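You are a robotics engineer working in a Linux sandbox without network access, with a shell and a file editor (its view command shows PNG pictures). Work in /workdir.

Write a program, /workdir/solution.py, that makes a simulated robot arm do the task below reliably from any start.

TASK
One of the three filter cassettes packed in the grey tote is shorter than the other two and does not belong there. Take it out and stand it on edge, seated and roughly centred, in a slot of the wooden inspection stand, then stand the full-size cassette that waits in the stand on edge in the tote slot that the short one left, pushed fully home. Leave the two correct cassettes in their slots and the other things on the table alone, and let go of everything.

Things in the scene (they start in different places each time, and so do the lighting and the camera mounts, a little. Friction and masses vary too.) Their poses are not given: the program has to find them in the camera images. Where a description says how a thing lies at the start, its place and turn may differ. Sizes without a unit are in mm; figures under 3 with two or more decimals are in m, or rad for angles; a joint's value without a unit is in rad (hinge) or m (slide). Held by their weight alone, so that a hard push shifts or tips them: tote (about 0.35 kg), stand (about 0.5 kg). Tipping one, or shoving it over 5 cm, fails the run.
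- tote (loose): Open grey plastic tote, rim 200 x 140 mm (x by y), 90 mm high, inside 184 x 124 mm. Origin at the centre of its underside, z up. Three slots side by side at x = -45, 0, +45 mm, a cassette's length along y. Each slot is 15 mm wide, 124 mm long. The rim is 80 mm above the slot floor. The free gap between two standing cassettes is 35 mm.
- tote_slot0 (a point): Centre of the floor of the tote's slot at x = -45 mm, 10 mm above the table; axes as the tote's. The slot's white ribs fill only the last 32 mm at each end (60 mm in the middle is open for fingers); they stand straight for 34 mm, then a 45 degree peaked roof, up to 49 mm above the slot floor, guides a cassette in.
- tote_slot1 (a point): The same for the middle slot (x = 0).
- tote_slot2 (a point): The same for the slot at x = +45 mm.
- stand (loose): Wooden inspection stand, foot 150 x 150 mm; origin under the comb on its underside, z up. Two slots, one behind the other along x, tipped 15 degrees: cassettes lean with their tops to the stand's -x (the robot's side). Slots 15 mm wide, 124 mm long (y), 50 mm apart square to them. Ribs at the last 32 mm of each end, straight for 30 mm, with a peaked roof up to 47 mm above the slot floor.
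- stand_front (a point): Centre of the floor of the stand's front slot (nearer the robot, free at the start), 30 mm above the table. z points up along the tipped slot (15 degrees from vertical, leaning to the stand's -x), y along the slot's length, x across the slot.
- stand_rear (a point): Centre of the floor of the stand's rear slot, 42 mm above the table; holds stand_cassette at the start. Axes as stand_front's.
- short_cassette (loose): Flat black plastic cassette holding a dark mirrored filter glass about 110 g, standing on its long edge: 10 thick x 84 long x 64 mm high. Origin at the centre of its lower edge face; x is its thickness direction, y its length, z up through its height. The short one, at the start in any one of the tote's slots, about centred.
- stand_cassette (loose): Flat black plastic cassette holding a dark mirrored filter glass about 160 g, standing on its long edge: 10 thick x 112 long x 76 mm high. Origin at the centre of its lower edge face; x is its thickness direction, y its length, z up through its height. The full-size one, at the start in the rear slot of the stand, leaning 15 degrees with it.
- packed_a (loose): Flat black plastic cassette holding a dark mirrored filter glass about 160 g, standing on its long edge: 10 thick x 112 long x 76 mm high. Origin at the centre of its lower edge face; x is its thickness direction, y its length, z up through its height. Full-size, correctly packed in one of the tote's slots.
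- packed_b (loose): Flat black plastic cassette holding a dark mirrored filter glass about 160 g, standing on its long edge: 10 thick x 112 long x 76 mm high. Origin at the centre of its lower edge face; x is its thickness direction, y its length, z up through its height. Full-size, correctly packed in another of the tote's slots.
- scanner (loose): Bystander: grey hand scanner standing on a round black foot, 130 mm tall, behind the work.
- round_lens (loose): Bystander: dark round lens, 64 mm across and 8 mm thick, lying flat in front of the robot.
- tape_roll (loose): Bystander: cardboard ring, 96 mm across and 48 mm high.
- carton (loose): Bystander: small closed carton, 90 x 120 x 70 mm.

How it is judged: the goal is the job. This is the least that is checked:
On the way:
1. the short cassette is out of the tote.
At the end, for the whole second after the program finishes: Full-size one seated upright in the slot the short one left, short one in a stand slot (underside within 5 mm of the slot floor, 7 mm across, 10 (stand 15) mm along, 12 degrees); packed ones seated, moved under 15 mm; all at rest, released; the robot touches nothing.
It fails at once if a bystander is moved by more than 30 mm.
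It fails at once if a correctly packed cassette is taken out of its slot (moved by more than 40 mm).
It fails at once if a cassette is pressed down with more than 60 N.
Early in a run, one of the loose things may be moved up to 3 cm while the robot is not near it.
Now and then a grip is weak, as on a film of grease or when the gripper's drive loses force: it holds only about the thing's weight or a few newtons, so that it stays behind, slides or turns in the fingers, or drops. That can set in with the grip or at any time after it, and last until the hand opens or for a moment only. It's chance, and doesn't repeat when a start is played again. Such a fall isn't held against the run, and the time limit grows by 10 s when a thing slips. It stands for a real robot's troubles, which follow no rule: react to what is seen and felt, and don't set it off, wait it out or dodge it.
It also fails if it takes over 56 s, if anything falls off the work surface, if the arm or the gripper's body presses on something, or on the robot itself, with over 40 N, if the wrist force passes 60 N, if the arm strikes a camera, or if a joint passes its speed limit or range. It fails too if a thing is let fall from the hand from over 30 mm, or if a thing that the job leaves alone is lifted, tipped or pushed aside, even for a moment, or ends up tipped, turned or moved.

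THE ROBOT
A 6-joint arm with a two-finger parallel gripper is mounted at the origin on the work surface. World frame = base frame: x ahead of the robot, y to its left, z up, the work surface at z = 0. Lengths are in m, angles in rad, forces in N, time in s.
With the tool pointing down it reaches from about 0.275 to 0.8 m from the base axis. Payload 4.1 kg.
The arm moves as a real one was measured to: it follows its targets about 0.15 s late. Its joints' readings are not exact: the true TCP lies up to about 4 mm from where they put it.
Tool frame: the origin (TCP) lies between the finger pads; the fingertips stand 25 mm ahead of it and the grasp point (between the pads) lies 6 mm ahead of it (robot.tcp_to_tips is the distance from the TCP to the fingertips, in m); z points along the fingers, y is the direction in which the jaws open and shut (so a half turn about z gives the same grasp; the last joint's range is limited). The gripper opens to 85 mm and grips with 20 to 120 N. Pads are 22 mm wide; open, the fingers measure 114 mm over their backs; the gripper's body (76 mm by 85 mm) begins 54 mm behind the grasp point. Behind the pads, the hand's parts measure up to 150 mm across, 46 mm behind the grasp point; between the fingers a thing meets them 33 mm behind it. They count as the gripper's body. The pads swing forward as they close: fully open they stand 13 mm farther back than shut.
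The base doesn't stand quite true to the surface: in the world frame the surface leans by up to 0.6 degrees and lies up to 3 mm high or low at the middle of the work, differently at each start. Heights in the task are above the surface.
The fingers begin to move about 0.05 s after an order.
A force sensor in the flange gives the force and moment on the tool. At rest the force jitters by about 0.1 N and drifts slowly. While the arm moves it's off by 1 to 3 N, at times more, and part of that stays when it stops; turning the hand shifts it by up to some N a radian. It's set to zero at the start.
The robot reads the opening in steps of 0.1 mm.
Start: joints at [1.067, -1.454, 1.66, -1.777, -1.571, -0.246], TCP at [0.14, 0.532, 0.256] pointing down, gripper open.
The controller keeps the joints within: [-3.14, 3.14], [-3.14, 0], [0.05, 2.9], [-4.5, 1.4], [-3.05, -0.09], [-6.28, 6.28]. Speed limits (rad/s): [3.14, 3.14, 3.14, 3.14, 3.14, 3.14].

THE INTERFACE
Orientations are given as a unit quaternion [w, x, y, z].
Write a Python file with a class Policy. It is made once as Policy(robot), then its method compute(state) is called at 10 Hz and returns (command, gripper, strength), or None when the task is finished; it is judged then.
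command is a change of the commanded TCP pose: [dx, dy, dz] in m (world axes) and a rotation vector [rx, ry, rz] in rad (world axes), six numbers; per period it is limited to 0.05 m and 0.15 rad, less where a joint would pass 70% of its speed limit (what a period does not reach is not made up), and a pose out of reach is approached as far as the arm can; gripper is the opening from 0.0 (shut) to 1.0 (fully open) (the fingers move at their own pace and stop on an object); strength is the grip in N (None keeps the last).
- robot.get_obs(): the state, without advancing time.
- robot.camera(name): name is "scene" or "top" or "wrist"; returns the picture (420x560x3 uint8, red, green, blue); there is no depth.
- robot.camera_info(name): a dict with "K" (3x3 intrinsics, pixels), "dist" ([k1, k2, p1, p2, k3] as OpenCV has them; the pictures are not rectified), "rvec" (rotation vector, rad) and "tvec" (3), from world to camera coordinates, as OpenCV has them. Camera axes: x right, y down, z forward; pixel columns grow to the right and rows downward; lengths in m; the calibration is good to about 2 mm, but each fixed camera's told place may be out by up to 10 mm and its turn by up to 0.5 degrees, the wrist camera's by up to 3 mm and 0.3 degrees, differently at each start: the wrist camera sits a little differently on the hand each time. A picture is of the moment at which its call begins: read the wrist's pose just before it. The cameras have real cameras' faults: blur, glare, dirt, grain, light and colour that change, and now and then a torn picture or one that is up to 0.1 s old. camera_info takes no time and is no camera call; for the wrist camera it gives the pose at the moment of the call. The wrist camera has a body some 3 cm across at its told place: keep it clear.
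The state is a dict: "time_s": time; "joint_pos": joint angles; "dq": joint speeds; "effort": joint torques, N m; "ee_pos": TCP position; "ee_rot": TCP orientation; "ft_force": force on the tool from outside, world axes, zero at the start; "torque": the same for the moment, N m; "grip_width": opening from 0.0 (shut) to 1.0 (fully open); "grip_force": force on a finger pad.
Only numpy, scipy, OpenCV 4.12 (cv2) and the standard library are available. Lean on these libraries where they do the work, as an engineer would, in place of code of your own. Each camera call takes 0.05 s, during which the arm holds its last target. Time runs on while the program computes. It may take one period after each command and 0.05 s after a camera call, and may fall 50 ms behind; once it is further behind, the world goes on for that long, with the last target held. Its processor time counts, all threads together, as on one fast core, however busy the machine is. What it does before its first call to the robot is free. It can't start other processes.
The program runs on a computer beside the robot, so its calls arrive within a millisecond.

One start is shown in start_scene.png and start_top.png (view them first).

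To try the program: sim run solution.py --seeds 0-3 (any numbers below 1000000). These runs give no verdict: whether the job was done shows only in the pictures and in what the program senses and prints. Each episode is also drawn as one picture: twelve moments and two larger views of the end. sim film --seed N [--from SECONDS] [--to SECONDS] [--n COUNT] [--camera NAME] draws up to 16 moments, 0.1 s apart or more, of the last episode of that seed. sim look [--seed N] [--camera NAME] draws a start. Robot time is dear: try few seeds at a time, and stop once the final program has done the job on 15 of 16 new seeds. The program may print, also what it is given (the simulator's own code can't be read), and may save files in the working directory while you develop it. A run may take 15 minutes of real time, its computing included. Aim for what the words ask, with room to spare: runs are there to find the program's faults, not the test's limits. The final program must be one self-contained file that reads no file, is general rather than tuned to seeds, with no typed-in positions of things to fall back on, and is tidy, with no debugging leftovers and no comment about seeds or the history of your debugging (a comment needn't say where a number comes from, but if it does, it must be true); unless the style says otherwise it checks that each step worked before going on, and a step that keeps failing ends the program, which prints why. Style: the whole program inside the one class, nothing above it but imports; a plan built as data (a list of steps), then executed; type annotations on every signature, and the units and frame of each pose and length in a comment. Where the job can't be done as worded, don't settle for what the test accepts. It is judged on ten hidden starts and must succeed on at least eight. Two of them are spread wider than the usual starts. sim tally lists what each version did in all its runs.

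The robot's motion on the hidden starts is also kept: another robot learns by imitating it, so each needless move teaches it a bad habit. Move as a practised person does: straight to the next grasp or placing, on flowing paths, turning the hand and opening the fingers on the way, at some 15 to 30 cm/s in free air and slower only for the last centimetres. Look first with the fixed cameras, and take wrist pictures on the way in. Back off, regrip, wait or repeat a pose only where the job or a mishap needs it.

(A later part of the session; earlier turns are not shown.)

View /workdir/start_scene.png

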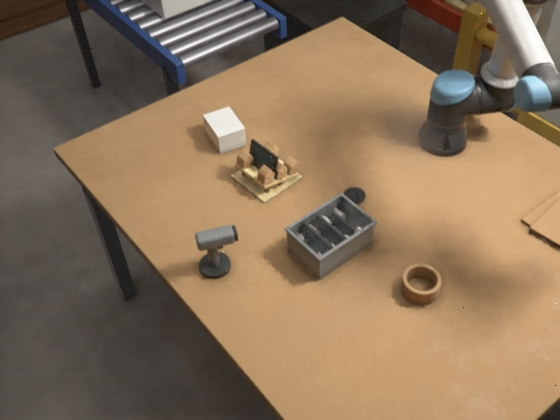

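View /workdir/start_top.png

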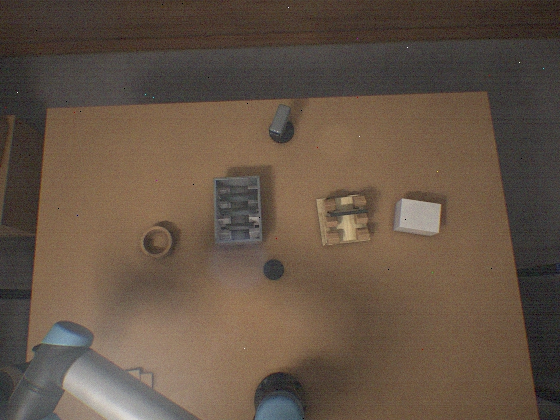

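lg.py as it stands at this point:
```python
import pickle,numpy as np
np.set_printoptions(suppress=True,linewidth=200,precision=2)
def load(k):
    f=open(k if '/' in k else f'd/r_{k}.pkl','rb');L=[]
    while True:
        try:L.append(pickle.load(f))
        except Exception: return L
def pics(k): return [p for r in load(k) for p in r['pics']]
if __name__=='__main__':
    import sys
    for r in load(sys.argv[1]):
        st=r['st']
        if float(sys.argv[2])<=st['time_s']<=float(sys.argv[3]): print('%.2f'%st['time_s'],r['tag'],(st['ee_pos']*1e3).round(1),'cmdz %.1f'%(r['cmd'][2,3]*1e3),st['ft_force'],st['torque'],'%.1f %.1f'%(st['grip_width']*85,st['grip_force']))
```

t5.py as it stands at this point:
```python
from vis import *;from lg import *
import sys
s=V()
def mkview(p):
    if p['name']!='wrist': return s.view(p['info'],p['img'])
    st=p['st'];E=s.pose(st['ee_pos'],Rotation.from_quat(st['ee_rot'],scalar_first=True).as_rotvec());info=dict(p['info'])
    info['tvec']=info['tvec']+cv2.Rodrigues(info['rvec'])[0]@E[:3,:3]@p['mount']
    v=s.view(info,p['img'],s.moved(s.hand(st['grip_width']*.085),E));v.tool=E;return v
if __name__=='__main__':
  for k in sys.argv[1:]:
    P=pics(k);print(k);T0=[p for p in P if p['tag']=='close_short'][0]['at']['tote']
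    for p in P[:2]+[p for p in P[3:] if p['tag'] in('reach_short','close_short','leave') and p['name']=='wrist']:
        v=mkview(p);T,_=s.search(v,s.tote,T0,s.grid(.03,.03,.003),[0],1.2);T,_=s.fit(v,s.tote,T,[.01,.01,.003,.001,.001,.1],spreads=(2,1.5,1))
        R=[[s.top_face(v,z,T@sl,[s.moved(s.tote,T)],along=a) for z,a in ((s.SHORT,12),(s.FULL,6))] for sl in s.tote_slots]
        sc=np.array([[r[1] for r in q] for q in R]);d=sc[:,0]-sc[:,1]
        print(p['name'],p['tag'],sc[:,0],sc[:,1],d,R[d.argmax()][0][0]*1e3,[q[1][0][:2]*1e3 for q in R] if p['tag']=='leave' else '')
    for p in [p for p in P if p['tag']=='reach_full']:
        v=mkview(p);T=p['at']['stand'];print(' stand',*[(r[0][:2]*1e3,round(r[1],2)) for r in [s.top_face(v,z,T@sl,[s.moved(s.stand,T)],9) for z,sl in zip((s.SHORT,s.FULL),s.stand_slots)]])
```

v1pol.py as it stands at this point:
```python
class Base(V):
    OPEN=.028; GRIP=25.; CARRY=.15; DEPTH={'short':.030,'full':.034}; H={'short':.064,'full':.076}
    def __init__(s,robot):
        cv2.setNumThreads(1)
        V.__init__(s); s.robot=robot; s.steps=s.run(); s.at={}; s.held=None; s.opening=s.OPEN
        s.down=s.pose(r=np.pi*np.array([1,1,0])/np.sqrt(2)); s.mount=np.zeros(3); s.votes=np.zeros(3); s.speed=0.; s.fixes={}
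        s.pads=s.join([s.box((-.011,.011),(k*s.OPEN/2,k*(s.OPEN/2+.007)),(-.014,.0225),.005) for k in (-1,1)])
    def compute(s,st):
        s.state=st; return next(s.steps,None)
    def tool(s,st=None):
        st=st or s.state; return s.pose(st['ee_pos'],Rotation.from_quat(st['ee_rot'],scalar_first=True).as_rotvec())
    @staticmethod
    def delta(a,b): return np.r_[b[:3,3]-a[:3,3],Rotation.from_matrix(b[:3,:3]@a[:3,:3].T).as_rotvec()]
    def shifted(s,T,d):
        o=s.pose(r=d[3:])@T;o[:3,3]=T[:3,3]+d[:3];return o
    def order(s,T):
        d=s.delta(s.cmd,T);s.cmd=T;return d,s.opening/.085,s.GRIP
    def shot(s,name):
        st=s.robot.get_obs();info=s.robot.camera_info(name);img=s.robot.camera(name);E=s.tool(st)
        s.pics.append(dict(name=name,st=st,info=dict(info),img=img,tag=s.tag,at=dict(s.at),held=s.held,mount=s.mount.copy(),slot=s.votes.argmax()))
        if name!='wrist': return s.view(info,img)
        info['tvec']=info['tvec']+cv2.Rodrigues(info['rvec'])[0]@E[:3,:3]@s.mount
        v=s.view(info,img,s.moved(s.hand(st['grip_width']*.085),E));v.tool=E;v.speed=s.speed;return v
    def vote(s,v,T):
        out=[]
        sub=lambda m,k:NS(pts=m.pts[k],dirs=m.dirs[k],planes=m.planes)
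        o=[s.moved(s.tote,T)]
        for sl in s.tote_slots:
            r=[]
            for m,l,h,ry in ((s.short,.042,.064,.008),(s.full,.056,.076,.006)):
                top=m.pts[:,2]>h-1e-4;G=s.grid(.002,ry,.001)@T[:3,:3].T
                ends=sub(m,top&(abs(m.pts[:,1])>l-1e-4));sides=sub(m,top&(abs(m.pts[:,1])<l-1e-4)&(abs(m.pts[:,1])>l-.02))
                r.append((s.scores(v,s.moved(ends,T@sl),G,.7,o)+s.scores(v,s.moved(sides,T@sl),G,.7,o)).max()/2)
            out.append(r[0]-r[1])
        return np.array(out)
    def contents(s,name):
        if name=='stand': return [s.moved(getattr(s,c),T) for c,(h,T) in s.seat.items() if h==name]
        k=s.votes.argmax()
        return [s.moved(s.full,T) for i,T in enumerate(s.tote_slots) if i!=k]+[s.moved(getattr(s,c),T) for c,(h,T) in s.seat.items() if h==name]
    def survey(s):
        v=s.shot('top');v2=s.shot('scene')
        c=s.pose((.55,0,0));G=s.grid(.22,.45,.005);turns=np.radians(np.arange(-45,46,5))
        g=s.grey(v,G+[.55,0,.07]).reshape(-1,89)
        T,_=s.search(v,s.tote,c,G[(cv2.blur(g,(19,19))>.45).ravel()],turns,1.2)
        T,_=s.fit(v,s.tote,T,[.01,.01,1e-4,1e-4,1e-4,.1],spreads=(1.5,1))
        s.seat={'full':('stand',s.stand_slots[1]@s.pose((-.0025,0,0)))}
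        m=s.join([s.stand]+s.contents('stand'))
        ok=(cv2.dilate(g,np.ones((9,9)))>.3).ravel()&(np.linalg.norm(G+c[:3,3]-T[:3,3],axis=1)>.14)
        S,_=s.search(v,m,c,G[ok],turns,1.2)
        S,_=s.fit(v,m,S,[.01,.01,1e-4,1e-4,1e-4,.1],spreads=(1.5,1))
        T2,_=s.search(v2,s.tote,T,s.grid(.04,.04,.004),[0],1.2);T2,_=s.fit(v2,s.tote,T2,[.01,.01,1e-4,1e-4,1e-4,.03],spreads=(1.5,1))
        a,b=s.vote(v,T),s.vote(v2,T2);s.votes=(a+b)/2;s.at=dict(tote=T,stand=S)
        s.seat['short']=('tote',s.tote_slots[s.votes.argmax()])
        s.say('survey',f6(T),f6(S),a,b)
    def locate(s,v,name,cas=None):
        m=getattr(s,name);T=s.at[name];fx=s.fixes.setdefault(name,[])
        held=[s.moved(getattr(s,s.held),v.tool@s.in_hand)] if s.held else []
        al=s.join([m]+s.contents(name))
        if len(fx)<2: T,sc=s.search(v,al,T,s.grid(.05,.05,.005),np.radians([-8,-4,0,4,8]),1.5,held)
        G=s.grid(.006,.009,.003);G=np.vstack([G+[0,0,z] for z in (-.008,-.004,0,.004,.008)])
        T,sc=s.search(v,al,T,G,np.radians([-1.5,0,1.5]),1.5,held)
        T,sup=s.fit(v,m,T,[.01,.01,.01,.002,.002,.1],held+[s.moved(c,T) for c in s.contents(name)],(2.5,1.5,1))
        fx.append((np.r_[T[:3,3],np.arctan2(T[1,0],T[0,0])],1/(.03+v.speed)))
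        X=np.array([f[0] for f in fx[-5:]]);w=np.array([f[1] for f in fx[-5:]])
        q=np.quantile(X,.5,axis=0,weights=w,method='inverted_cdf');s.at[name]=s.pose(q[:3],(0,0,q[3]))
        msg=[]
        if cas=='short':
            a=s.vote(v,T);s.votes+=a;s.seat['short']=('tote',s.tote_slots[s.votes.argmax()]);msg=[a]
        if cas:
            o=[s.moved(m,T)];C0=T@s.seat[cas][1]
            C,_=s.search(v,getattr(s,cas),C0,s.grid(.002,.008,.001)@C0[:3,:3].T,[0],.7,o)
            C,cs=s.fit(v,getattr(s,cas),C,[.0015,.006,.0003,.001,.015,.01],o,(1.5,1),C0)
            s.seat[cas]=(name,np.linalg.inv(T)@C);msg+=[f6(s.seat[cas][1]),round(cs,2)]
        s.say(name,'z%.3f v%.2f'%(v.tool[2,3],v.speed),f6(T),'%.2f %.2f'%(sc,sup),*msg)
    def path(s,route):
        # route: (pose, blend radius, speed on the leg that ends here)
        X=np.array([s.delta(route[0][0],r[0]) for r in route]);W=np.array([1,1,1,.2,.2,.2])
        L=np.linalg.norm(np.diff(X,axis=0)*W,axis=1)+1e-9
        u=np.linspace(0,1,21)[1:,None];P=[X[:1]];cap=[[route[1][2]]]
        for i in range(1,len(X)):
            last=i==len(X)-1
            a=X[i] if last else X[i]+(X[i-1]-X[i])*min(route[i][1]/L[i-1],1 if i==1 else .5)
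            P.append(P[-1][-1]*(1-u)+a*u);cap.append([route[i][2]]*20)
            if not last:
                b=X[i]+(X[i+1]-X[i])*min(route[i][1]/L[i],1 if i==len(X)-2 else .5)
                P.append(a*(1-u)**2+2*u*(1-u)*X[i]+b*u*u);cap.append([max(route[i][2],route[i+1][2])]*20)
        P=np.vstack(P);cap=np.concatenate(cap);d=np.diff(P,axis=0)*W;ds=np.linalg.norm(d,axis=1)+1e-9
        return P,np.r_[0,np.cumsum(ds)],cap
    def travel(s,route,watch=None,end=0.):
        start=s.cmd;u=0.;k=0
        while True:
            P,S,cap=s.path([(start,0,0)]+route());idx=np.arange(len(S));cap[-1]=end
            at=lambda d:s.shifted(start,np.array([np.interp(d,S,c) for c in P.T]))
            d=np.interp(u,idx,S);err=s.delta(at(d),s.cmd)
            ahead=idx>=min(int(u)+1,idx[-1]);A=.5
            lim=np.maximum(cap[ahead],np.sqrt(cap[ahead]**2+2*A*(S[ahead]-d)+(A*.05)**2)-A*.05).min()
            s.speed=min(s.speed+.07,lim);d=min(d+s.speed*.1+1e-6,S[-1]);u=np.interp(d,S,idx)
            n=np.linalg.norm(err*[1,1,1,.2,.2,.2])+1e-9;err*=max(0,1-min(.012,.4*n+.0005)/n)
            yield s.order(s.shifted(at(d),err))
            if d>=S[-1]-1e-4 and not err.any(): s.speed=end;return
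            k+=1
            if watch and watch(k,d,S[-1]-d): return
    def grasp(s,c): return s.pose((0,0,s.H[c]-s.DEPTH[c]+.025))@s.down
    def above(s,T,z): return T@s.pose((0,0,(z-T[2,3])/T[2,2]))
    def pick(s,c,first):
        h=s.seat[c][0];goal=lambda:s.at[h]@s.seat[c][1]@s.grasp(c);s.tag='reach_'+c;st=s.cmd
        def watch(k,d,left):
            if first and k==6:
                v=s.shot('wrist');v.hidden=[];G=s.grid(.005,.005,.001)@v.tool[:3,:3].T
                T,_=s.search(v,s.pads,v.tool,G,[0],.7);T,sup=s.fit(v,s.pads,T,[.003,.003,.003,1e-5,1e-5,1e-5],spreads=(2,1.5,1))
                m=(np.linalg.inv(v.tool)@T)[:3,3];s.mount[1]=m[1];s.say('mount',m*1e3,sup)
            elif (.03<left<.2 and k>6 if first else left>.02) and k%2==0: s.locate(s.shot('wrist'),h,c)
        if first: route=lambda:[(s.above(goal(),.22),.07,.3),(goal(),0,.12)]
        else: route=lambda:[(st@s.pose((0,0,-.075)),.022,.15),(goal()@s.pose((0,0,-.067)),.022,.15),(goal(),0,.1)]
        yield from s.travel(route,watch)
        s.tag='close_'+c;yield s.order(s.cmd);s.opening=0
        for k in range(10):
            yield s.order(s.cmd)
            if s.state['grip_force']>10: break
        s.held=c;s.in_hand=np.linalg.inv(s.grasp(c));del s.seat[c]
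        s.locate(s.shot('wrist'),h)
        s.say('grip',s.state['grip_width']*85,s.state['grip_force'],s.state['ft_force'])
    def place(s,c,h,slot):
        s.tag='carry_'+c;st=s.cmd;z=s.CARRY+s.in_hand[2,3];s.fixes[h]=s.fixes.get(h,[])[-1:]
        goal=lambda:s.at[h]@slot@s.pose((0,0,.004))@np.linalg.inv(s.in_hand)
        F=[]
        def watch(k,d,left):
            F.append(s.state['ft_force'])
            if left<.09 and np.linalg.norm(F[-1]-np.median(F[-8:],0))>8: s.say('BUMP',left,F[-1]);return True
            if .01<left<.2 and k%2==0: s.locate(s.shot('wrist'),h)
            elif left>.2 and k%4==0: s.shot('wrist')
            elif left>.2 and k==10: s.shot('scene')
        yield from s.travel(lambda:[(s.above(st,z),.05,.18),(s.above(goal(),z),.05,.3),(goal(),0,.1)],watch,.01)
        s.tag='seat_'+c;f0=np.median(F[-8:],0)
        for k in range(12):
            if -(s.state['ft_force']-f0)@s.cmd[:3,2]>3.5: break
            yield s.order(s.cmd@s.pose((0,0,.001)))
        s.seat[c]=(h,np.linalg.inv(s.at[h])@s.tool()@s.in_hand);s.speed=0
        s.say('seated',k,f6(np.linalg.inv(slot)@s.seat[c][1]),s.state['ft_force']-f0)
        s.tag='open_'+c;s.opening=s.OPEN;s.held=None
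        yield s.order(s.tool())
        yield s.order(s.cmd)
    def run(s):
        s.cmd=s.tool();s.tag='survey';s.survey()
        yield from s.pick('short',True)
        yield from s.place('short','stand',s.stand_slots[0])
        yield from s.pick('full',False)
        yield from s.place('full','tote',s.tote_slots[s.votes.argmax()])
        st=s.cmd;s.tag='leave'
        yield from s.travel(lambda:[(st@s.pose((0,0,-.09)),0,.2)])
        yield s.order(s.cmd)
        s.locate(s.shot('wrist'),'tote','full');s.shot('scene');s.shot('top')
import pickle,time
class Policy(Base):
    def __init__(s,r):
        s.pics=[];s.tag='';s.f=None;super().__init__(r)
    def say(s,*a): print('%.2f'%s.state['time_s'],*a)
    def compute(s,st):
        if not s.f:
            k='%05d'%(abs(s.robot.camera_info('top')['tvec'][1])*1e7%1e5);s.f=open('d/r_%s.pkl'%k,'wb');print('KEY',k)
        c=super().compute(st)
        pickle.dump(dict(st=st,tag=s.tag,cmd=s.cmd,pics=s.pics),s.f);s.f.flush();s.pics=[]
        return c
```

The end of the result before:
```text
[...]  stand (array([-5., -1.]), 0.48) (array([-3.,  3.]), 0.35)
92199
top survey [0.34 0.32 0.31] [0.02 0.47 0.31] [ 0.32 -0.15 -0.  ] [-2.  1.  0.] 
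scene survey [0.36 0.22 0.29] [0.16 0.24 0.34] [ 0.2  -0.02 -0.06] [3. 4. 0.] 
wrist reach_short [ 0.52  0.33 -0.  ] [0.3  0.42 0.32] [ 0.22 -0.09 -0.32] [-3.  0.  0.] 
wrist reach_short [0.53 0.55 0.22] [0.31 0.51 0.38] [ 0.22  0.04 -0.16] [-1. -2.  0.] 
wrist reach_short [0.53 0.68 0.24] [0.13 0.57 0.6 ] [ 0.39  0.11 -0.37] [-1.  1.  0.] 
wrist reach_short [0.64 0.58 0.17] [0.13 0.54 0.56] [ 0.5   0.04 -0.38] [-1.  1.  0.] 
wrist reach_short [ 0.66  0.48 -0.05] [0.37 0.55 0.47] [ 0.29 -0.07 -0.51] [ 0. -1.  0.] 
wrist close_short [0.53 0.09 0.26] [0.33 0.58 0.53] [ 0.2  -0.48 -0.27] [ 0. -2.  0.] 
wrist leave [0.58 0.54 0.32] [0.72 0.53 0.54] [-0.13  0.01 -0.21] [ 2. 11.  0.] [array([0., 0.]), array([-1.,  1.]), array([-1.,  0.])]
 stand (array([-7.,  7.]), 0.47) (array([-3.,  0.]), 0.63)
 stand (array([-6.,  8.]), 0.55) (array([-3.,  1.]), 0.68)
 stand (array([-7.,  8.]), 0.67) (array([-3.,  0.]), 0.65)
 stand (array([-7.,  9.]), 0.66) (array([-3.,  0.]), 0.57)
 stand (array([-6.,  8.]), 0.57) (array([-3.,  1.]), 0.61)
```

```bash
cd /workdir; python3 - <<'E'
t=open('v1pol.py').read()
a=t.index("        out=[]\n        sub=");b=t.index("    def contents")
t=t[:a]+"""        o=[s.moved(s.tote,T)]
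        return np.array([s.top_face(v,s.SHORT,T@sl,o,3,7)[1]-s.top_face(v,s.FULL,T@sl,o,3,6)[1] for sl in s.tote_slots])
"""+t[b:]
a=t.index("            o=[s.moved(m,T)];C0");b=t.index("        s.say(name,'z%")
t=t[:a]+"""            sl=s.stand_slots[1] if name=='stand' else s.tote_slots[s.votes.argmax()]
            d,cs,seen=s.top_face(v,getattr(s,cas.upper()),T@sl,[s.moved(m,T)],4,8)
            if cs>.25: s.seat[cas]=(name,sl@s.pose(d))
            msg+=[d*1e3,round(cs,2)]
"""+t[b:]
t=t.replace("        s.say(name,'z%","        if s.tag in('leave','reach_short'): s.say(name,'z%").replace("GRIP=25.","GRIP=20.").replace("left>.2 and k%4==0","left>.2 and k%2==0").replace("k==10","k==9").replace("(0,0,.001)","(0,0,.0006)").replace("range(12)","range(20)").replace("(0,0,.004))@","(0,0,.003))@")
t=t.replace("        s.seat[c]=(h,np.linalg.inv(s.at[h])","        s.shot('wrist')\n        s.seat[c]=(h,np.linalg.inv(s.at[h])") if 0 else t
open('v1pol.py','w').write(t)
E
cat vis.py v1pol.py > dev1.py; sim run dev1.py --seeds 3-10 | tee o1.txt | cut -c1-170
```

```text
seed 3: ran (18.02 s, 0.28 s of it while the program computed)
  peaks (forces smoothed over 0.04 s; joint_speed as a share of its limit): {'wrist_N': 12.82, 'joint_speed': 0.31}
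  printed:
    KEY 72416
    0.00 survey [460.6 -94.8  -0.   -0.    0.    2.7] [459.6 232.3  -0.    0.    0.  -11.4] [-0.3 -0.4  0.7] [-0.01  0.02  0.39]
    0.97 mount [-1.5  -0.22  0.55] 0.595690828965786
    2.83 tote z0.224 v0.30 [462.2 -91.4  -2.3   0.   -0.    2.7] 0.64 0.58 [-0.   -0.19  0.02] [-2.  8.  0.] 0.26
    3.08 tote z0.203 v0.24 [462.3 -91.2  -1.9  -0.   -0.    2.9] 0.70 0.65 [-0.2  -0.06  0.52] [0. 0. 0.] 0.59
    3.33 tote z0.165 v0.14 [462.2 -91.3  -2.3   0.   -0.    2.9] 0.78 0.67 [-0.46 -0.14  0.44] [0. 0. 0.] 0.65
    3.58 tote z0.136 v0.12 [462.2 -91.3  -1.8   0.   -0.    2.9] 0.80 0.67 [-0.67 -0.12  0.27] [0. 1. 0.] 0.57
    4.53 grip 9.566978922716626 24.91504579782486 [-0.54 -0.43  1.17]
    9.38 seated 11 [-0.   0.  -2.7  0.   0.   0. ] [-2.31  0.56  3.22]
    11.62 grip 9.566978922716626 23.838847875595093 [-0.8   0.13  0.99]
    15.57 seated 3 [ 0.2 -0.1  2.5 -0.  -0.   0. ] [-2.18  2.07 11.77]
    16.57 tote z0.164 v0.00 [462.3 -91.2  -2.    0.   -0.    2.9] 0.79 0.69 [ 0. -1.  0.] 0.61
seed 4: ran (16.85 s, 0.3 s of it while the program computed)
  peaks (forces smoothed over 0.04 s; joint_speed as a share of its limit): {'wrist_N': 38.5, 'joint_speed': 0.22}
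  printed:
    KEY 03344
    0.00 survey [615.7 247.4  -0.   -0.    0.  -15.4] [591.3 -98.7  -0.    0.    0.  -11.4] [-0.37 -0.31  0.5 ] [0.05 0.02 0.18]
    1.00 mount [-0.23 -0.2   2.73] 0.5869748882028362
    2.45 tote z0.225 v0.30 [626.3 247.7   1.1   0.   -0.  -14.3] 0.60 0.49 [-0.39 -0.19  0.75] [ 0. -1.  0.] 0.59
    2.70 tote z0.210 v0.26 [625.9 247.4   1.1  -0.   -0.  -14.4] 0.65 0.48 [-0.13 -0.43  0.43] [ 1. -1.  0.] 0.65
    2.95 tote z0.172 v0.16 [626.1 247.1   1.6  -0.   -0.  -14.2] 0.66 0.58 [-0.26 -0.18  0.61] [ 1. -1.  0.] 0.77
    3.20 tote z0.141 v0.12 [626.2 247.3   2.    0.   -0.  -14.2] 0.68 0.60 [-0.6  -0.08  0.66] [ 0. -2.  0.] 0.78
    4.15 grip 9.67447306791569 22.599462568759918 [ 0.44 -0.35  1.14]
    7.90 seated 1 [ 0.6 -0.1  5.9 -0.  -0.1  0. ] [-18.33   6.76  37.53]
    10.15 grip 9.67447306791569 24.036548137664795 [-0.43 -0.32 -0.26]
    14.40 seated 6 [ 0.2  0.1  0.6  0.  -0.   0. ] [-0.99 -1.04  6.36]
    15.40 tote z0.166 v0.00 [626.  247.3   2.    0.   -0.  -14.2] 0.69 0.60 [0. 0. 0.] 0.8
seed 5: ran (18.65 s, 0.35 s of it while the program computed)
  peaks (forces smoothed over 0.04 s; joint_speed as a share of its limit): {'wrist_N': 17.36, 'joint_speed': 0.34}
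  printed:
    KEY 20971
    0.00 survey [ 486.9 -290.5   -0.    -0.     0.    -8.5] [543.4  71.1  -0.    0.    0.  -16. ] [ 0.37 -0.33 -0.34] [-0.14 -0.03 -0.01]
    1.05 mount [0.1  0.54 3.28] 0.561899567599658
    3.30 tote z0.225 v0.30 [ 495.4 -302.1   -1.8    0.     0.    -7.4] 0.65 0.74 [-0.25 -0.01  0.07] [0. 8. 0.] 0.3
    3.55 tote z0.214 v0.27 [ 492.4 -293.5   -2.5    0.    -0.    -7.4] 0.52 0.61 [ 0.25 -0.01 -0.25] [1. 2. 0.] 0.32
    3.80 tote z0.178 v0.17 [ 491.9 -293.5   -2.5    0.     0.    -7.4] 0.75 0.76 [ 0.18 -0.18 -0.16] [0. 2. 0.] 0.26
    4.05 tote z0.145 v0.12 [ 492.1 -293.6   -2.3    0.    -0.    -7.3] 0.76 0.77 [ 0.29 -0.11 -0.63] [-1.  1.  0.] 0.24
    4.30 tote z0.121 v0.12 [ 491.9 -293.8   -2.3    0.    -0.    -7.3] 0.79 0.76 [ 0.03 -0.11 -0.5 ] [0. 2. 0.] 0.26
    5.05 grip 9.566978922716626 24.302987158298492 [-0.14 -0.51  1.44]
    9.65 seated 8 [ 0.2 -0.  -0.7 -0.  -0.  -0. ] [-7.45 -0.48 13.61]
    11.90 grip 9.566978922716626 26.437695622444153 [-1.88 -0.79 -0.37]
    16.20 seated 5 [ 0.   0.   0.9 -0.   0.  -0. ] [-0.46  1.26  4.36]
    17.20 tote z0.162 v0.00 [ 492.  -293.3   -2.1    0.1   -0.    -7.4] 0.76 0.75 [ 0. -2.  0.] 0.24
seed 6: ran (16.5 s, 0.25 s of it while the program computed)
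  peaks (forces smoothed over 0.04 s; joint_speed as a share of its limit): {'wrist_N': 16.53, 'joint_speed': 0.23}
  printed:
    KEY 01614
    0.00 survey [523.4 225.   -0.   -0.   -0.   -3.9] [557.1 -98.   -0.    0.    0.   -5.6] [ 0.39 -0.07  0.06] [0.21 0.07 0.03]
    0.95 mount [-1.2   0.73 -1.27] 0.6604620922278945
    2.00 tote z0.225 v0.30 [526.2 226.    5.6   0.    0.   -4. ] 0.41 0.54 [ 0.18 -0.16 -0.37] [ 1. -2.  0.] 0.29
    2.25 tote z0.200 v0.23 [526.5 225.6   5.6   0.    0.   -4.2] 0.44 0.55 [ 0.29 -0.2  -0.26] [ 0. -2.  0.] 0.49
    2.50 tote z0.162 v0.13 [526.6 225.8   5.8  -0.    0.   -4.3] 0.42 0.54 [ 0.17 -0.03 -0.38] [ 0. -3.  0.] 0.41
    2.75 tote z0.135 v0.12 [526.9 225.9   3.    0.1   0.   -4.4] 0.43 0.53 [ 0.41 -0.12 -0.46] [ 0. -3.  0.] 0.47
    3.60 grip 9.566978922716626 24.35736358165741 [0.03 0.14 0.57]
    7.90 seated 9 [ 0.1  0.  -1.3 -0.  -0.   0. ] [-6.38  3.06 12.98]
    10.15 grip 9.566978922716626 26.970325112342834 [-2.93  0.44  4.6 ]
    14.05 seated 4 [ 0.3  0.   1.8  0.  -0.   0. ] [-2.42 -1.79 11.57]
    15.05 tote z0.171 v0.00 [526.6 225.9   5.8  -0.    0.   -4.3] 0.43 0.54 [ 0. -1.  0.] 0.52
seed 7: ran (17.9 s, 0.25 s of it while the program computed)
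  peaks (forces smoothed over 0.04 s; joint_speed as a share of its limit): {'wrist_N': 23.87, 'joint_speed': 0.25}
  printed:
    KEY 70700
    0.00 survey [ 581.4 -145.9   -0.     0.     0.    -9.5] [605.  194.8  -0.    0.   -0.   11.5] [-0.41 -0.48  0.36] [-0.03 -0.03  0.15]
    0.95 mount [-1.6  -1.16  1.09] 0.5708091756271623
    3.20 tote z0.223 v0.30 [ 582.6 -148.4    2.1    0.1   -0.    -9.1] 0.66 0.55 [-0.02 -0.15  0.21] [-1.  2.  0.] 0.53
    3.45 tote z0.200 v0.23 [ 582.3 -148.2    2.3    0.    -0.    -9.2] 0.73 0.64 [-0.25 -0.15  0.48] [1. 0. 0.] 0.59
    3.70 tote z0.162 v0.13 [ 582.2 -148.1    2.     0.1   -0.    -9.1] 0.75 0.67 [-0.55 -0.2   0.49] [0. 1. 0.] 0.76
    3.95 tote z0.134 v0.12 [ 582.1 -148.1    2.2    0.1    0.    -9.1] 0.79 0.63 [-0.6  -0.18  0.32] [0. 0. 0.] 0.69
    4.80 grip 9.566978922716626 25.063490867614746 [-0.54  0.17  0.71]
    9.45 seated 10 [ 0.1  0.  -1.9 -0.  -0.   0. ] [-9.17 -1.4  12.94]
    11.70 grip 9.67447306791569 23.633227944374084 [1.16 0.64 1.17]
    15.45 seated 1 [ 0.3 -0.4  5.5 -0.  -0.  -0. ] [-4.26 -3.19 19.5 ]
    16.45 tote z0.171 v0.00 [ 582.4 -148.1    2.6    0.1   -0.    -9.1] 0.71 0.63 [1. 0. 0.] 0.67
seed 8: ran (17.46 s, 0.26 s of it while the program computed)
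  peaks (forces smoothed over 0.04 s; joint_speed as a share of its limit): {'wrist_N': 8.51, 'joint_speed': 0.28}
  printed:
    KEY 78560
    0.00 survey [561.6 139.5  -0.    0.    0.   10. ] [ 598.9 -237.4   -0.    -0.     0.    -4.4] [ 0.57 -0.34 -0.38] [ 0.44 -0.49 -0.31]
    0.96 mount [-2.25 -1.36  1.17] 0.5182385286389891
    2.21 tote z0.227 v0.31 [562.6 143.8   1.9   0.   -0.    9.7] 0.71 0.74 [ 0.15 -0.39 -0.43] [ 2. -3.  0.] 0.22
    2.46 tote z0.218 v0.29 [563.2 143.6   1.6   0.1  -0.    9.7] 0.67 0.58 [ 0.18 -0.28 -0.58] [ 1. -3.  0.] 0.47
    2.71 tote z0.184 v0.19 [563.3 143.8   1.5   0.   -0.    9.8] 0.73 0.64 [ 0.63 -0.17 -0.31] [ 0. -2.  0.] 0.78
    2.96 tote z0.149 v0.12 [563.3 144.1   1.7   0.   -0.   10. ] 0.74 0.63 [ 0.63 -0.01 -0.44] [ 0. -2.  0.] 0.8
    3.21 tote z0.124 v0.12 [563.3 144.1   2.   -0.   -0.   10. ] 0.77 0.63 [ 0.39 -0.2  -0.59] [ 0. -1.  0.] 0.65
    3.96 grip 9.566978922716626 24.552166163921356 [ 2.9  -0.49  0.92]
    8.51 seated 8 [ 0.  -0.  -0.9 -0.  -0.   0. ] [-3.42  1.75  6.61]
    10.76 grip 9.566978922716626 24.56823080778122 [ 1.2  -0.05 -0.72]
    15.01 seated 5 [ 0.  -0.   0.9 -0.  -0.  -0. ] [-2.03 -0.77  7.82]
    16.01 tote z0.166 v0.00 [563.3 144.2   1.7   0.   -0.   10. ] 0.74 0.66 [ 1. -1.  0.] 0.77
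seed 9: ran (17.46 s, 0.26 s of it while the program computed)
  peaks (forces smoothed over 0.04 s; joint_speed as a share of its limit): {'wrist_N': 22.92, 'joint_speed': 0.33}
  printed:
    KEY 26208
    0.00 survey [ 534.1 -116.    -0.    -0.    -0.     9.3] [544.9 186.1   0.    0.    0.   14.3] [ 0.31 -0.17 -0.15] [ 0.27 -0.01 -0.18]
    0.96 mount [-1.58  0.96  0.57] 0.5790440501934507
    2.81 tote z0.225 v0.31 [ 529.1 -127.7   -2.5    0.     0.     6.2] 0.59 0.35 [ 0.   -0.16 -0.14] [-4. -8.  0.] 0.0
    3.06 tote z0.216 v0.28 [ 527.6 -122.2    2.7    0.     0.     9.5] 0.60 0.54 [ 0.13 -0.13 -0.24] [ 0. -3.  0.] 0.28
    3.31 tote z0.181 v0.18 [ 527.8 -122.6    2.4   -0.    -0.     9.7] 0.70 0.58 [ 0.52 -0.08 -0.33] [-1.  0.  0.] 0.57
    3.56 tote z0.148 v0.12 [ 527.6 -122.7    2.4   -0.1   -0.     9.8] 0.71 0.59 [ 0.38 -0.19 -0.56] [-1.  0.  0.] 0.45
    3.81 tote z0.123 v0.12 [ 527.6 -122.9    2.5   -0.1    0.     9.7] 0.72 0.61 [ 0.14 -0.22 -0.67] [0. 0. 0.] 0.42
    4.56 grip 9.566978922716626 23.92401874065399 [0.71 0.44 0.85]
    8.66 seated 6 [ 0.2 -0.   0.5 -0.  -0.   0. ] [-11.24  -2.68  16.94]
    10.91 grip 9.67447306791569 22.428756952285767 [0.83 0.88 1.56]
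    15.01 seated 6 [0.  0.1 0.2 0.  0.  0. ] [-1.13  1.59  6.49]
    16.01 tote z0.166 v0.00 [ 527.8 -122.4    2.6    0.     0.     9.7] 0.71 0.65 [0. 0. 0.] 0.51
seed 10: ran (17.67 s, 0.33 s of it while the program computed)
  peaks (forces smoothed over 0.04 s; joint_speed as a share of its limit): {'wrist_N': 14.84, 'joint_speed': 0.29}
  printed:
    KEY 75411
    0.00 survey [582.5 187.1  -0.    0.   -0.  -12.3] [ 551.3 -155.8    0.     0.     0.    11.7] [-0.21 -0.17  0.33] [ 0.01 -0.05  0.2 ]
    1.02 mount [-3.05 -2.16  2.64] 0.5275595105686337
    2.48 tote z0.226 v0.30 [586.9 182.4   1.6   0.1  -0.  -11.9] 0.62 0.49 [-0.34 -0.2   0.45] [ 0. -1.  0.] 0.44
    2.73 tote z0.211 v0.26 [586.8 181.9   1.    0.1   0.  -11.9] 0.60 0.49 [-0.16 -0.35  0.3 ] [ 1. -2.  0.] 0.53
    2.98 tote z0.173 v0.16 [587.  181.8   1.9   0.1   0.  -11.8] 0.70 0.54 [-0.49 -0.14  0.48] [ 0. -1.  0.] 0.54
    3.23 tote z0.142 v0.12 [587.1 182.1   2.5   0.1  -0.  -11.9] 0.75 0.59 [-0.67 -0.24  0.43] [ 1. -2.  0.] 0.66
    3.48 tote z0.118 v0.12 [587.1 182.    2.6   0.1   0.  -11.9] 0.76 0.58 [-0.72 -0.2   0.02] [ 1. -2.  0.] 0.38
    4.22 grip 9.566978922716626 23.21914315223694 [ 0.22 -0.14  0.73]
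    8.72 seated 7 [ 0.3 -0.2  0.  -0.  -0.   0. ] [-5.94  2.09 12.26]
    10.97 grip 9.67447306791569 24.460509717464447 [-0.11 -1.64 -0.27]
    15.22 seated 6 [ 0.  -0.   0.3  0.  -0.  -0. ] [-0.62 -0.49  3.99]
    16.23 tote z0.166 v0.00 [587.  181.8   2.2   0.1   0.  -11.7] 0.73 0.56 [1. 1. 0.] 0.82
seed 3 drawn, picture: /workdir/pics/film_15_3.png
seed 4 drawn, picture: /workdir/pics/film_15_4.png
seed 5 drawn, picture: /workdir/pics/film_15_5.png
seed 6 drawn, picture: /workdir/pics/film_15_6.png
seed 7 drawn, picture: /workdir/pics/film_15_7.png
seed 8 drawn, picture: /workdir/pics/film_15_8.png
seed 9 drawn, picture: /workdir/pics/film_15_9.png
seed 10 drawn, picture: /workdir/pics/film_15_10.png
8 run
```

```bash
cd /workdir; python3 lg.py 03344 4 8.1; python3 lg.py 70700 11.6 15.6
cat > t6.py <<'E'
from t5 import *
I=[]
for k,c in (('03344','short'),('70700','full'),('72416','full'),('20971','short'),('01614','full')):
    a=[p for p in pics(k) if p['name']=='wrist' and p['tag'] in('close_'+c,'carry_'+c)][:11]
    r=[cv2.resize(s.draw(s.view(p['info'],p['img']),[],1)[130:340,230:330],None,fx=1.7,fy=1.7) for p in a];I+=r+[r[0]*0]*(11-len(r))
tile(I,11)
E
python3 t6.py
```

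View /workdir/v.png

```text
4.05 close_short [669.5 234.3  71.2] cmdz 70.6 [ 0.39 -0.77  6.09] [-0.15  0.18  0.04] 22.1 2.8
4.15 carry_short [669.5 234.3  71. ] cmdz 77.6 [ 0.44 -0.35  1.14] [-0.04 -0.07  0.  ] 9.7 22.6
4.30 carry_short [669.3 234.3  71.3] cmdz 91.6 [ 0.17 -0.17 -2.13] [-0.01 -0.    0.01] 9.7 22.6
4.40 carry_short [669.1 234.2  75.7] cmdz 109.6 [-0.02  0.19 -2.13] [ 0.02 -0.01 -0.01] 9.7 22.6
4.55 carry_short [669.3 234.3  89.5] cmdz 127.6 [ 0.19  0.6  -2.83] [-0.   -0.01 -0.  ] 9.7 22.6
4.65 carry_short [669.3 234.2 102.5] cmdz 145.6 [ 1.    0.15 -1.95] [ 0.01 -0.02 -0.01] 9.7 22.6
4.80 carry_short [669.5 234.3 123.9] cmdz 163.6 [ 0.36 -0.36 -1.35] [ 0.01 -0.01  0.01] 9.7 22.6
4.90 carry_short [669.4 234.3 138.2] cmdz 187.7 [ 0.87  0.29 -1.91] [ 0.01 -0.02  0.01] 9.7 22.6
5.05 carry_short [669.2 233.7 160.3] cmdz 206.0 [ 0.65  1.26 -2.98] [ 0.07 -0.04  0.01] 9.7 22.6
5.15 carry_short [667.1 229.2 177.7] cmdz 209.0 [ 1.16  2.94 -1.47] [ 0.24 -0.13  0.01] 9.7 22.6
5.30 carry_short [659.  210.9 200.9] cmdz 209.0 [ 1.04  2.25 -0.21] [ 0.23 -0.08  0.02] 9.7 22.6
5.45 carry_short [647.3 185.9 207.7] cmdz 209.0 [ 0.49  1.06 -1.68] [ 0.18 -0.02  0.01] 9.7 22.6
5.60 carry_short [634.8 159.3 208.9] cmdz 209.0 [ 1.15  1.94 -1.12] [0.19 0.03 0.01] 9.7 22.6
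5.70 carry_short [625.2 138.2 209.1] cmdz 209.0 [ 1.09  0.42 -0.29] [0.13 0.09 0.02] 9.7 22.6
5.85 carry_short [610.3 106.5 209.2] cmdz 209.0 [-0.13  0.94 -1.54] [0.16 0.13 0.01] 9.7 22.6
5.95 carry_short [600.2  84.6 209.1] cmdz 209.0 [ 0.18  0.37 -1.92] [0.13 0.18 0.01] 9.7 22.6
6.10 carry_short [585.1  52.7 209.1] cmdz 209.0 [ 0.32  1.58 -1.31] [0.18 0.22 0.01] 9.7 22.6
6.20 carry_short [575.   30.8 209.1] cmdz 209.0 [ 0.71  1.74 -1.07] [0.15 0.27 0.02] 9.7 22.6
6.35 carry_short [560.5  -1.1 209.1] cmdz 205.8 [-1.09  0.75 -1.62] [0.2  0.37 0.01] 9.7 22.6
6.45 carry_short [553.5 -23.2 208.8] cmdz 191.7 [ 0.25  0.57 -2.02] [0.16 0.37 0.02] 9.7 22.6
6.60 carry_short [544.5 -54.7 205.3] cmdz 174.2 [-0.13  0.77 -0.44] [ 0.11  0.43 -0.  ] 9.7 22.6
6.70 carry_short [542.1 -71.  196. ] cmdz 160.4 [-0.41 -1.   -1.09] [-0.02  0.52 -0.02] 9.7 22.6
6.85 carry_short [542.7 -85.1 177.5] cmdz 150.7 [-0.45 -0.21 -1.56] [ 0.02  0.5  -0.02] 9.7 22.6
6.95 carry_short [544.8 -88.4 166.3] cmdz 141.1 [ 0.21  0.37 -0.92] [ 0.06  0.51 -0.01] 9.7 22.6
7.10 carry_short [547.7 -90.1 152.9] cmdz 131.4 [-0.35 -0.14 -1.25] [ 0.08  0.48 -0.01] 9.7 22.6
7.20 carry_short [549.7 -90.7 144.9] cmdz 121.7 [-0.31 -0.17 -1.35] [0.08 0.49 0.  ] 9.7 22.5
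7.35 carry_short [552.5 -91.3 133.3] cmdz 112.1 [-0.06  0.07 -1.06] [0.1  0.49 0.01] 9.5 27.1
7.45 carry_short [554.7 -91.7 125.5] cmdz 102.4 [-0.42 -0.   -1.41] [0.1  0.49 0.  ] 9.5 27.1
7.60 carry_short [557.7 -92.3 113.9] cmdz 94.6 [ 0.02  0.29 -0.83] [ 0.09  0.5  -0.01] 9.5 27.1
7.70 carry_short [559.8 -92.7 106.3] cmdz 92.3 [ 0.38  0.27 -1.23] [0.1  0.49 0.01] 9.5 27.1
7.80 seat_short [561.6 -93.1  98.8] cmdz 91.7 [ 0.57 -0.06 -2.14] [ 0.1   0.49 -0.01] 9.5 27.1
7.90 open_short [563.2 -93.4  95.2] cmdz 95.2 [-18.51   6.79  36.29] [1.31 3.39 0.16] 9.5 33.4
8.00 open_short [563.6 -93.5  93.8] cmdz 95.2 [-0.39  0.85 -1.27] [0.11 0.47 0.  ] 15.4 0.0
8.10 reach_full [563.3 -93.4  94.1] cmdz 102.0 [-0.16 -0.14 -0.61] [ 0.08  0.41 -0.  ] 27.7 0.0
11.60 close_full [609.3 192.2 113.1] cmdz 112.7 [-1.09  0.16  0.59] [-0.09  0.44  0.01] 22.1 0.0
11.70 carry_full [609.5 192.3 113. ] cmdz 119.5 [1.16 0.64 1.17] [ 0.05 -0.2  -0.08] 9.7 23.6
11.85 carry_full [609.4 192.2 113.4] cmdz 133.0 [ 1.68  1.07 -2.02] [ 0.1  -0.27 -0.06] 9.7 23.5
11.95 carry_full [608.1 191.9 117.9] cmdz 150.4 [ 2.26  1.46 -2.49] [ 0.09 -0.33 -0.03] 9.7 23.5
12.10 carry_full [604.7 191.3 131.1] cmdz 167.8 [ 1.3   1.38 -2.54] [ 0.06 -0.1  -0.05] 9.7 23.0
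12.20 carry_full [601.3 190.6 143.8] cmdz 185.0 [ 0.21  1.15 -2.05] [-0.03  0.23 -0.04] 9.6 21.7
12.35 carry_full [596.  189.5 164.2] cmdz 205.8 [-1.14  0.69 -2.11] [-0.07  0.58  0.02] 9.6 21.7
12.45 carry_full [592.4 186.8 178.2] cmdz 216.5 [-1.6   1.28 -1.63] [0.04 0.58 0.05] 9.6 21.7
12.60 carry_full [588.2 175.  200.8] cmdz 217.0 [-1.17  2.31 -2.2 ] [0.19 0.58 0.09] 9.6 21.7
12.70 carry_full [588.1 156.8 210.5] cmdz 217.0 [-2.34  1.79 -0.18] [0.08 0.53 0.05] 9.6 21.7
12.85 carry_full [590.7 124.6 215.9] cmdz 217.0 [-1.76  2.36 -1.75] [0.08 0.49 0.04] 9.6 21.7
13.00 carry_full [594.2  95.2 216.7] cmdz 217.0 [-0.88  2.07 -1.44] [0.13 0.45 0.04] 9.6 21.7
13.15 carry_full [597.8  66.3 216.8] cmdz 217.0 [-1.62  2.39 -1.46] [0.13 0.4  0.03] 9.6 21.7
13.25 carry_full [600.8  43.8 216.8] cmdz 217.0 [-0.93  2.05 -1.53] [0.07 0.34 0.03] 9.6 21.7
13.40 carry_full [605.2   9.7 216.8] cmdz 217.0 [-1.52  0.81 -1.81] [0.13 0.29 0.01] 9.6 21.7
13.50 carry_full [608.3 -13.5 216.9] cmdz 217.0 [-0.96  1.28 -1.78] [0.08 0.26 0.01] 9.6 21.7
13.65 carry_full [612.6 -47.9 216.8] cmdz 216.9 [-1.35  0.58 -2.21] [0.12 0.22 0.  ] 9.6 21.7
13.75 carry_full [615.7 -71.2 216.9] cmdz 209.6 [-0.17  0.64 -1.93] [0.1  0.16 0.01] 9.6 21.7
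13.90 carry_full [ 620.1 -105.3  216.2] cmdz 192.5 [-0.95  1.07 -1.78] [0.09 0.08 0.  ] 9.6 21.7
14.00 carry_full [ 622.8 -125.5  211.1] cmdz 175.4 [-0.5  -0.46 -0.87] [-0.09  0.01 -0.  ] 9.6 21.7
14.15 carry_full [ 625.1 -146.3  195. ] cmdz 162.6 [-0.33 -0.4  -0.11] [-0.12 -0.    0.  ] 9.6 21.7
14.25 carry_full [ 625.8 -152.   182.2] cmdz 152.6 [-0.37 -0.75 -1.3 ] [-0.07 -0.01  0.01] 9.6 21.7
14.40 carry_full [ 626.  -154.7  165.5] cmdz 142.6 [ 0.41  0.36 -1.19] [-0.01 -0.01 -0.01] 9.6 21.7
14.50 carry_full [ 626.1 -155.1  156.7] cmdz 132.6 [-0.3  -0.32 -1.69] [-0.   -0.02 -0.  ] 9.6 21.7
14.65 carry_full [ 626.  -155.2  144.5] cmdz 122.6 [-0.46  0.15 -1.22] [ 0.   -0.01  0.01] 9.6 21.7
14.75 carry_full [ 626.2 -155.3  136.5] cmdz 112.2 [-0.57  0.43 -1.27] [ 0.01 -0.01  0.  ] 9.6 21.7
14.90 carry_full [ 626.1 -155.2  124.4] cmdz 102.2 [-0.03  0.54 -0.53] [ 0.01 -0.02  0.  ] 9.6 21.7
15.00 carry_full [ 626.4 -155.2  116.2] cmdz 92.2 [-0.45  0.27 -1.21] [-0.   -0.01  0.  ] 9.6 21.7
15.15 carry_full [ 626.5 -155.2  104. ] cmdz 84.3 [-0.03  0.61 -1.22] [ 0.   -0.02  0.01] 9.6 21.7
15.25 carry_full [ 626.6 -155.3   96.2] cmdz 82.2 [ 0.27  0.13 -1.7 ] [ 0.   -0.02 -0.01] 9.6 21.7
15.35 seat_full [ 626.5 -155.2   88.5] cmdz 81.6 [-0.48 -0.22 -1.83] [ 0.01 -0.    0.01] 9.6 21.7
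15.45 open_full [ 626.7 -155.6   84.7] cmdz 84.7 [-4.42 -2.88 18.28] [-0.45  1.18  0.09] 9.6 24.9
15.55 open_full [ 626.8 -155.5   83.6] cmdz 84.7 [-0.5   0.17 -0.24] [0.03 0.04 0.  ] 15.5 0.0
```

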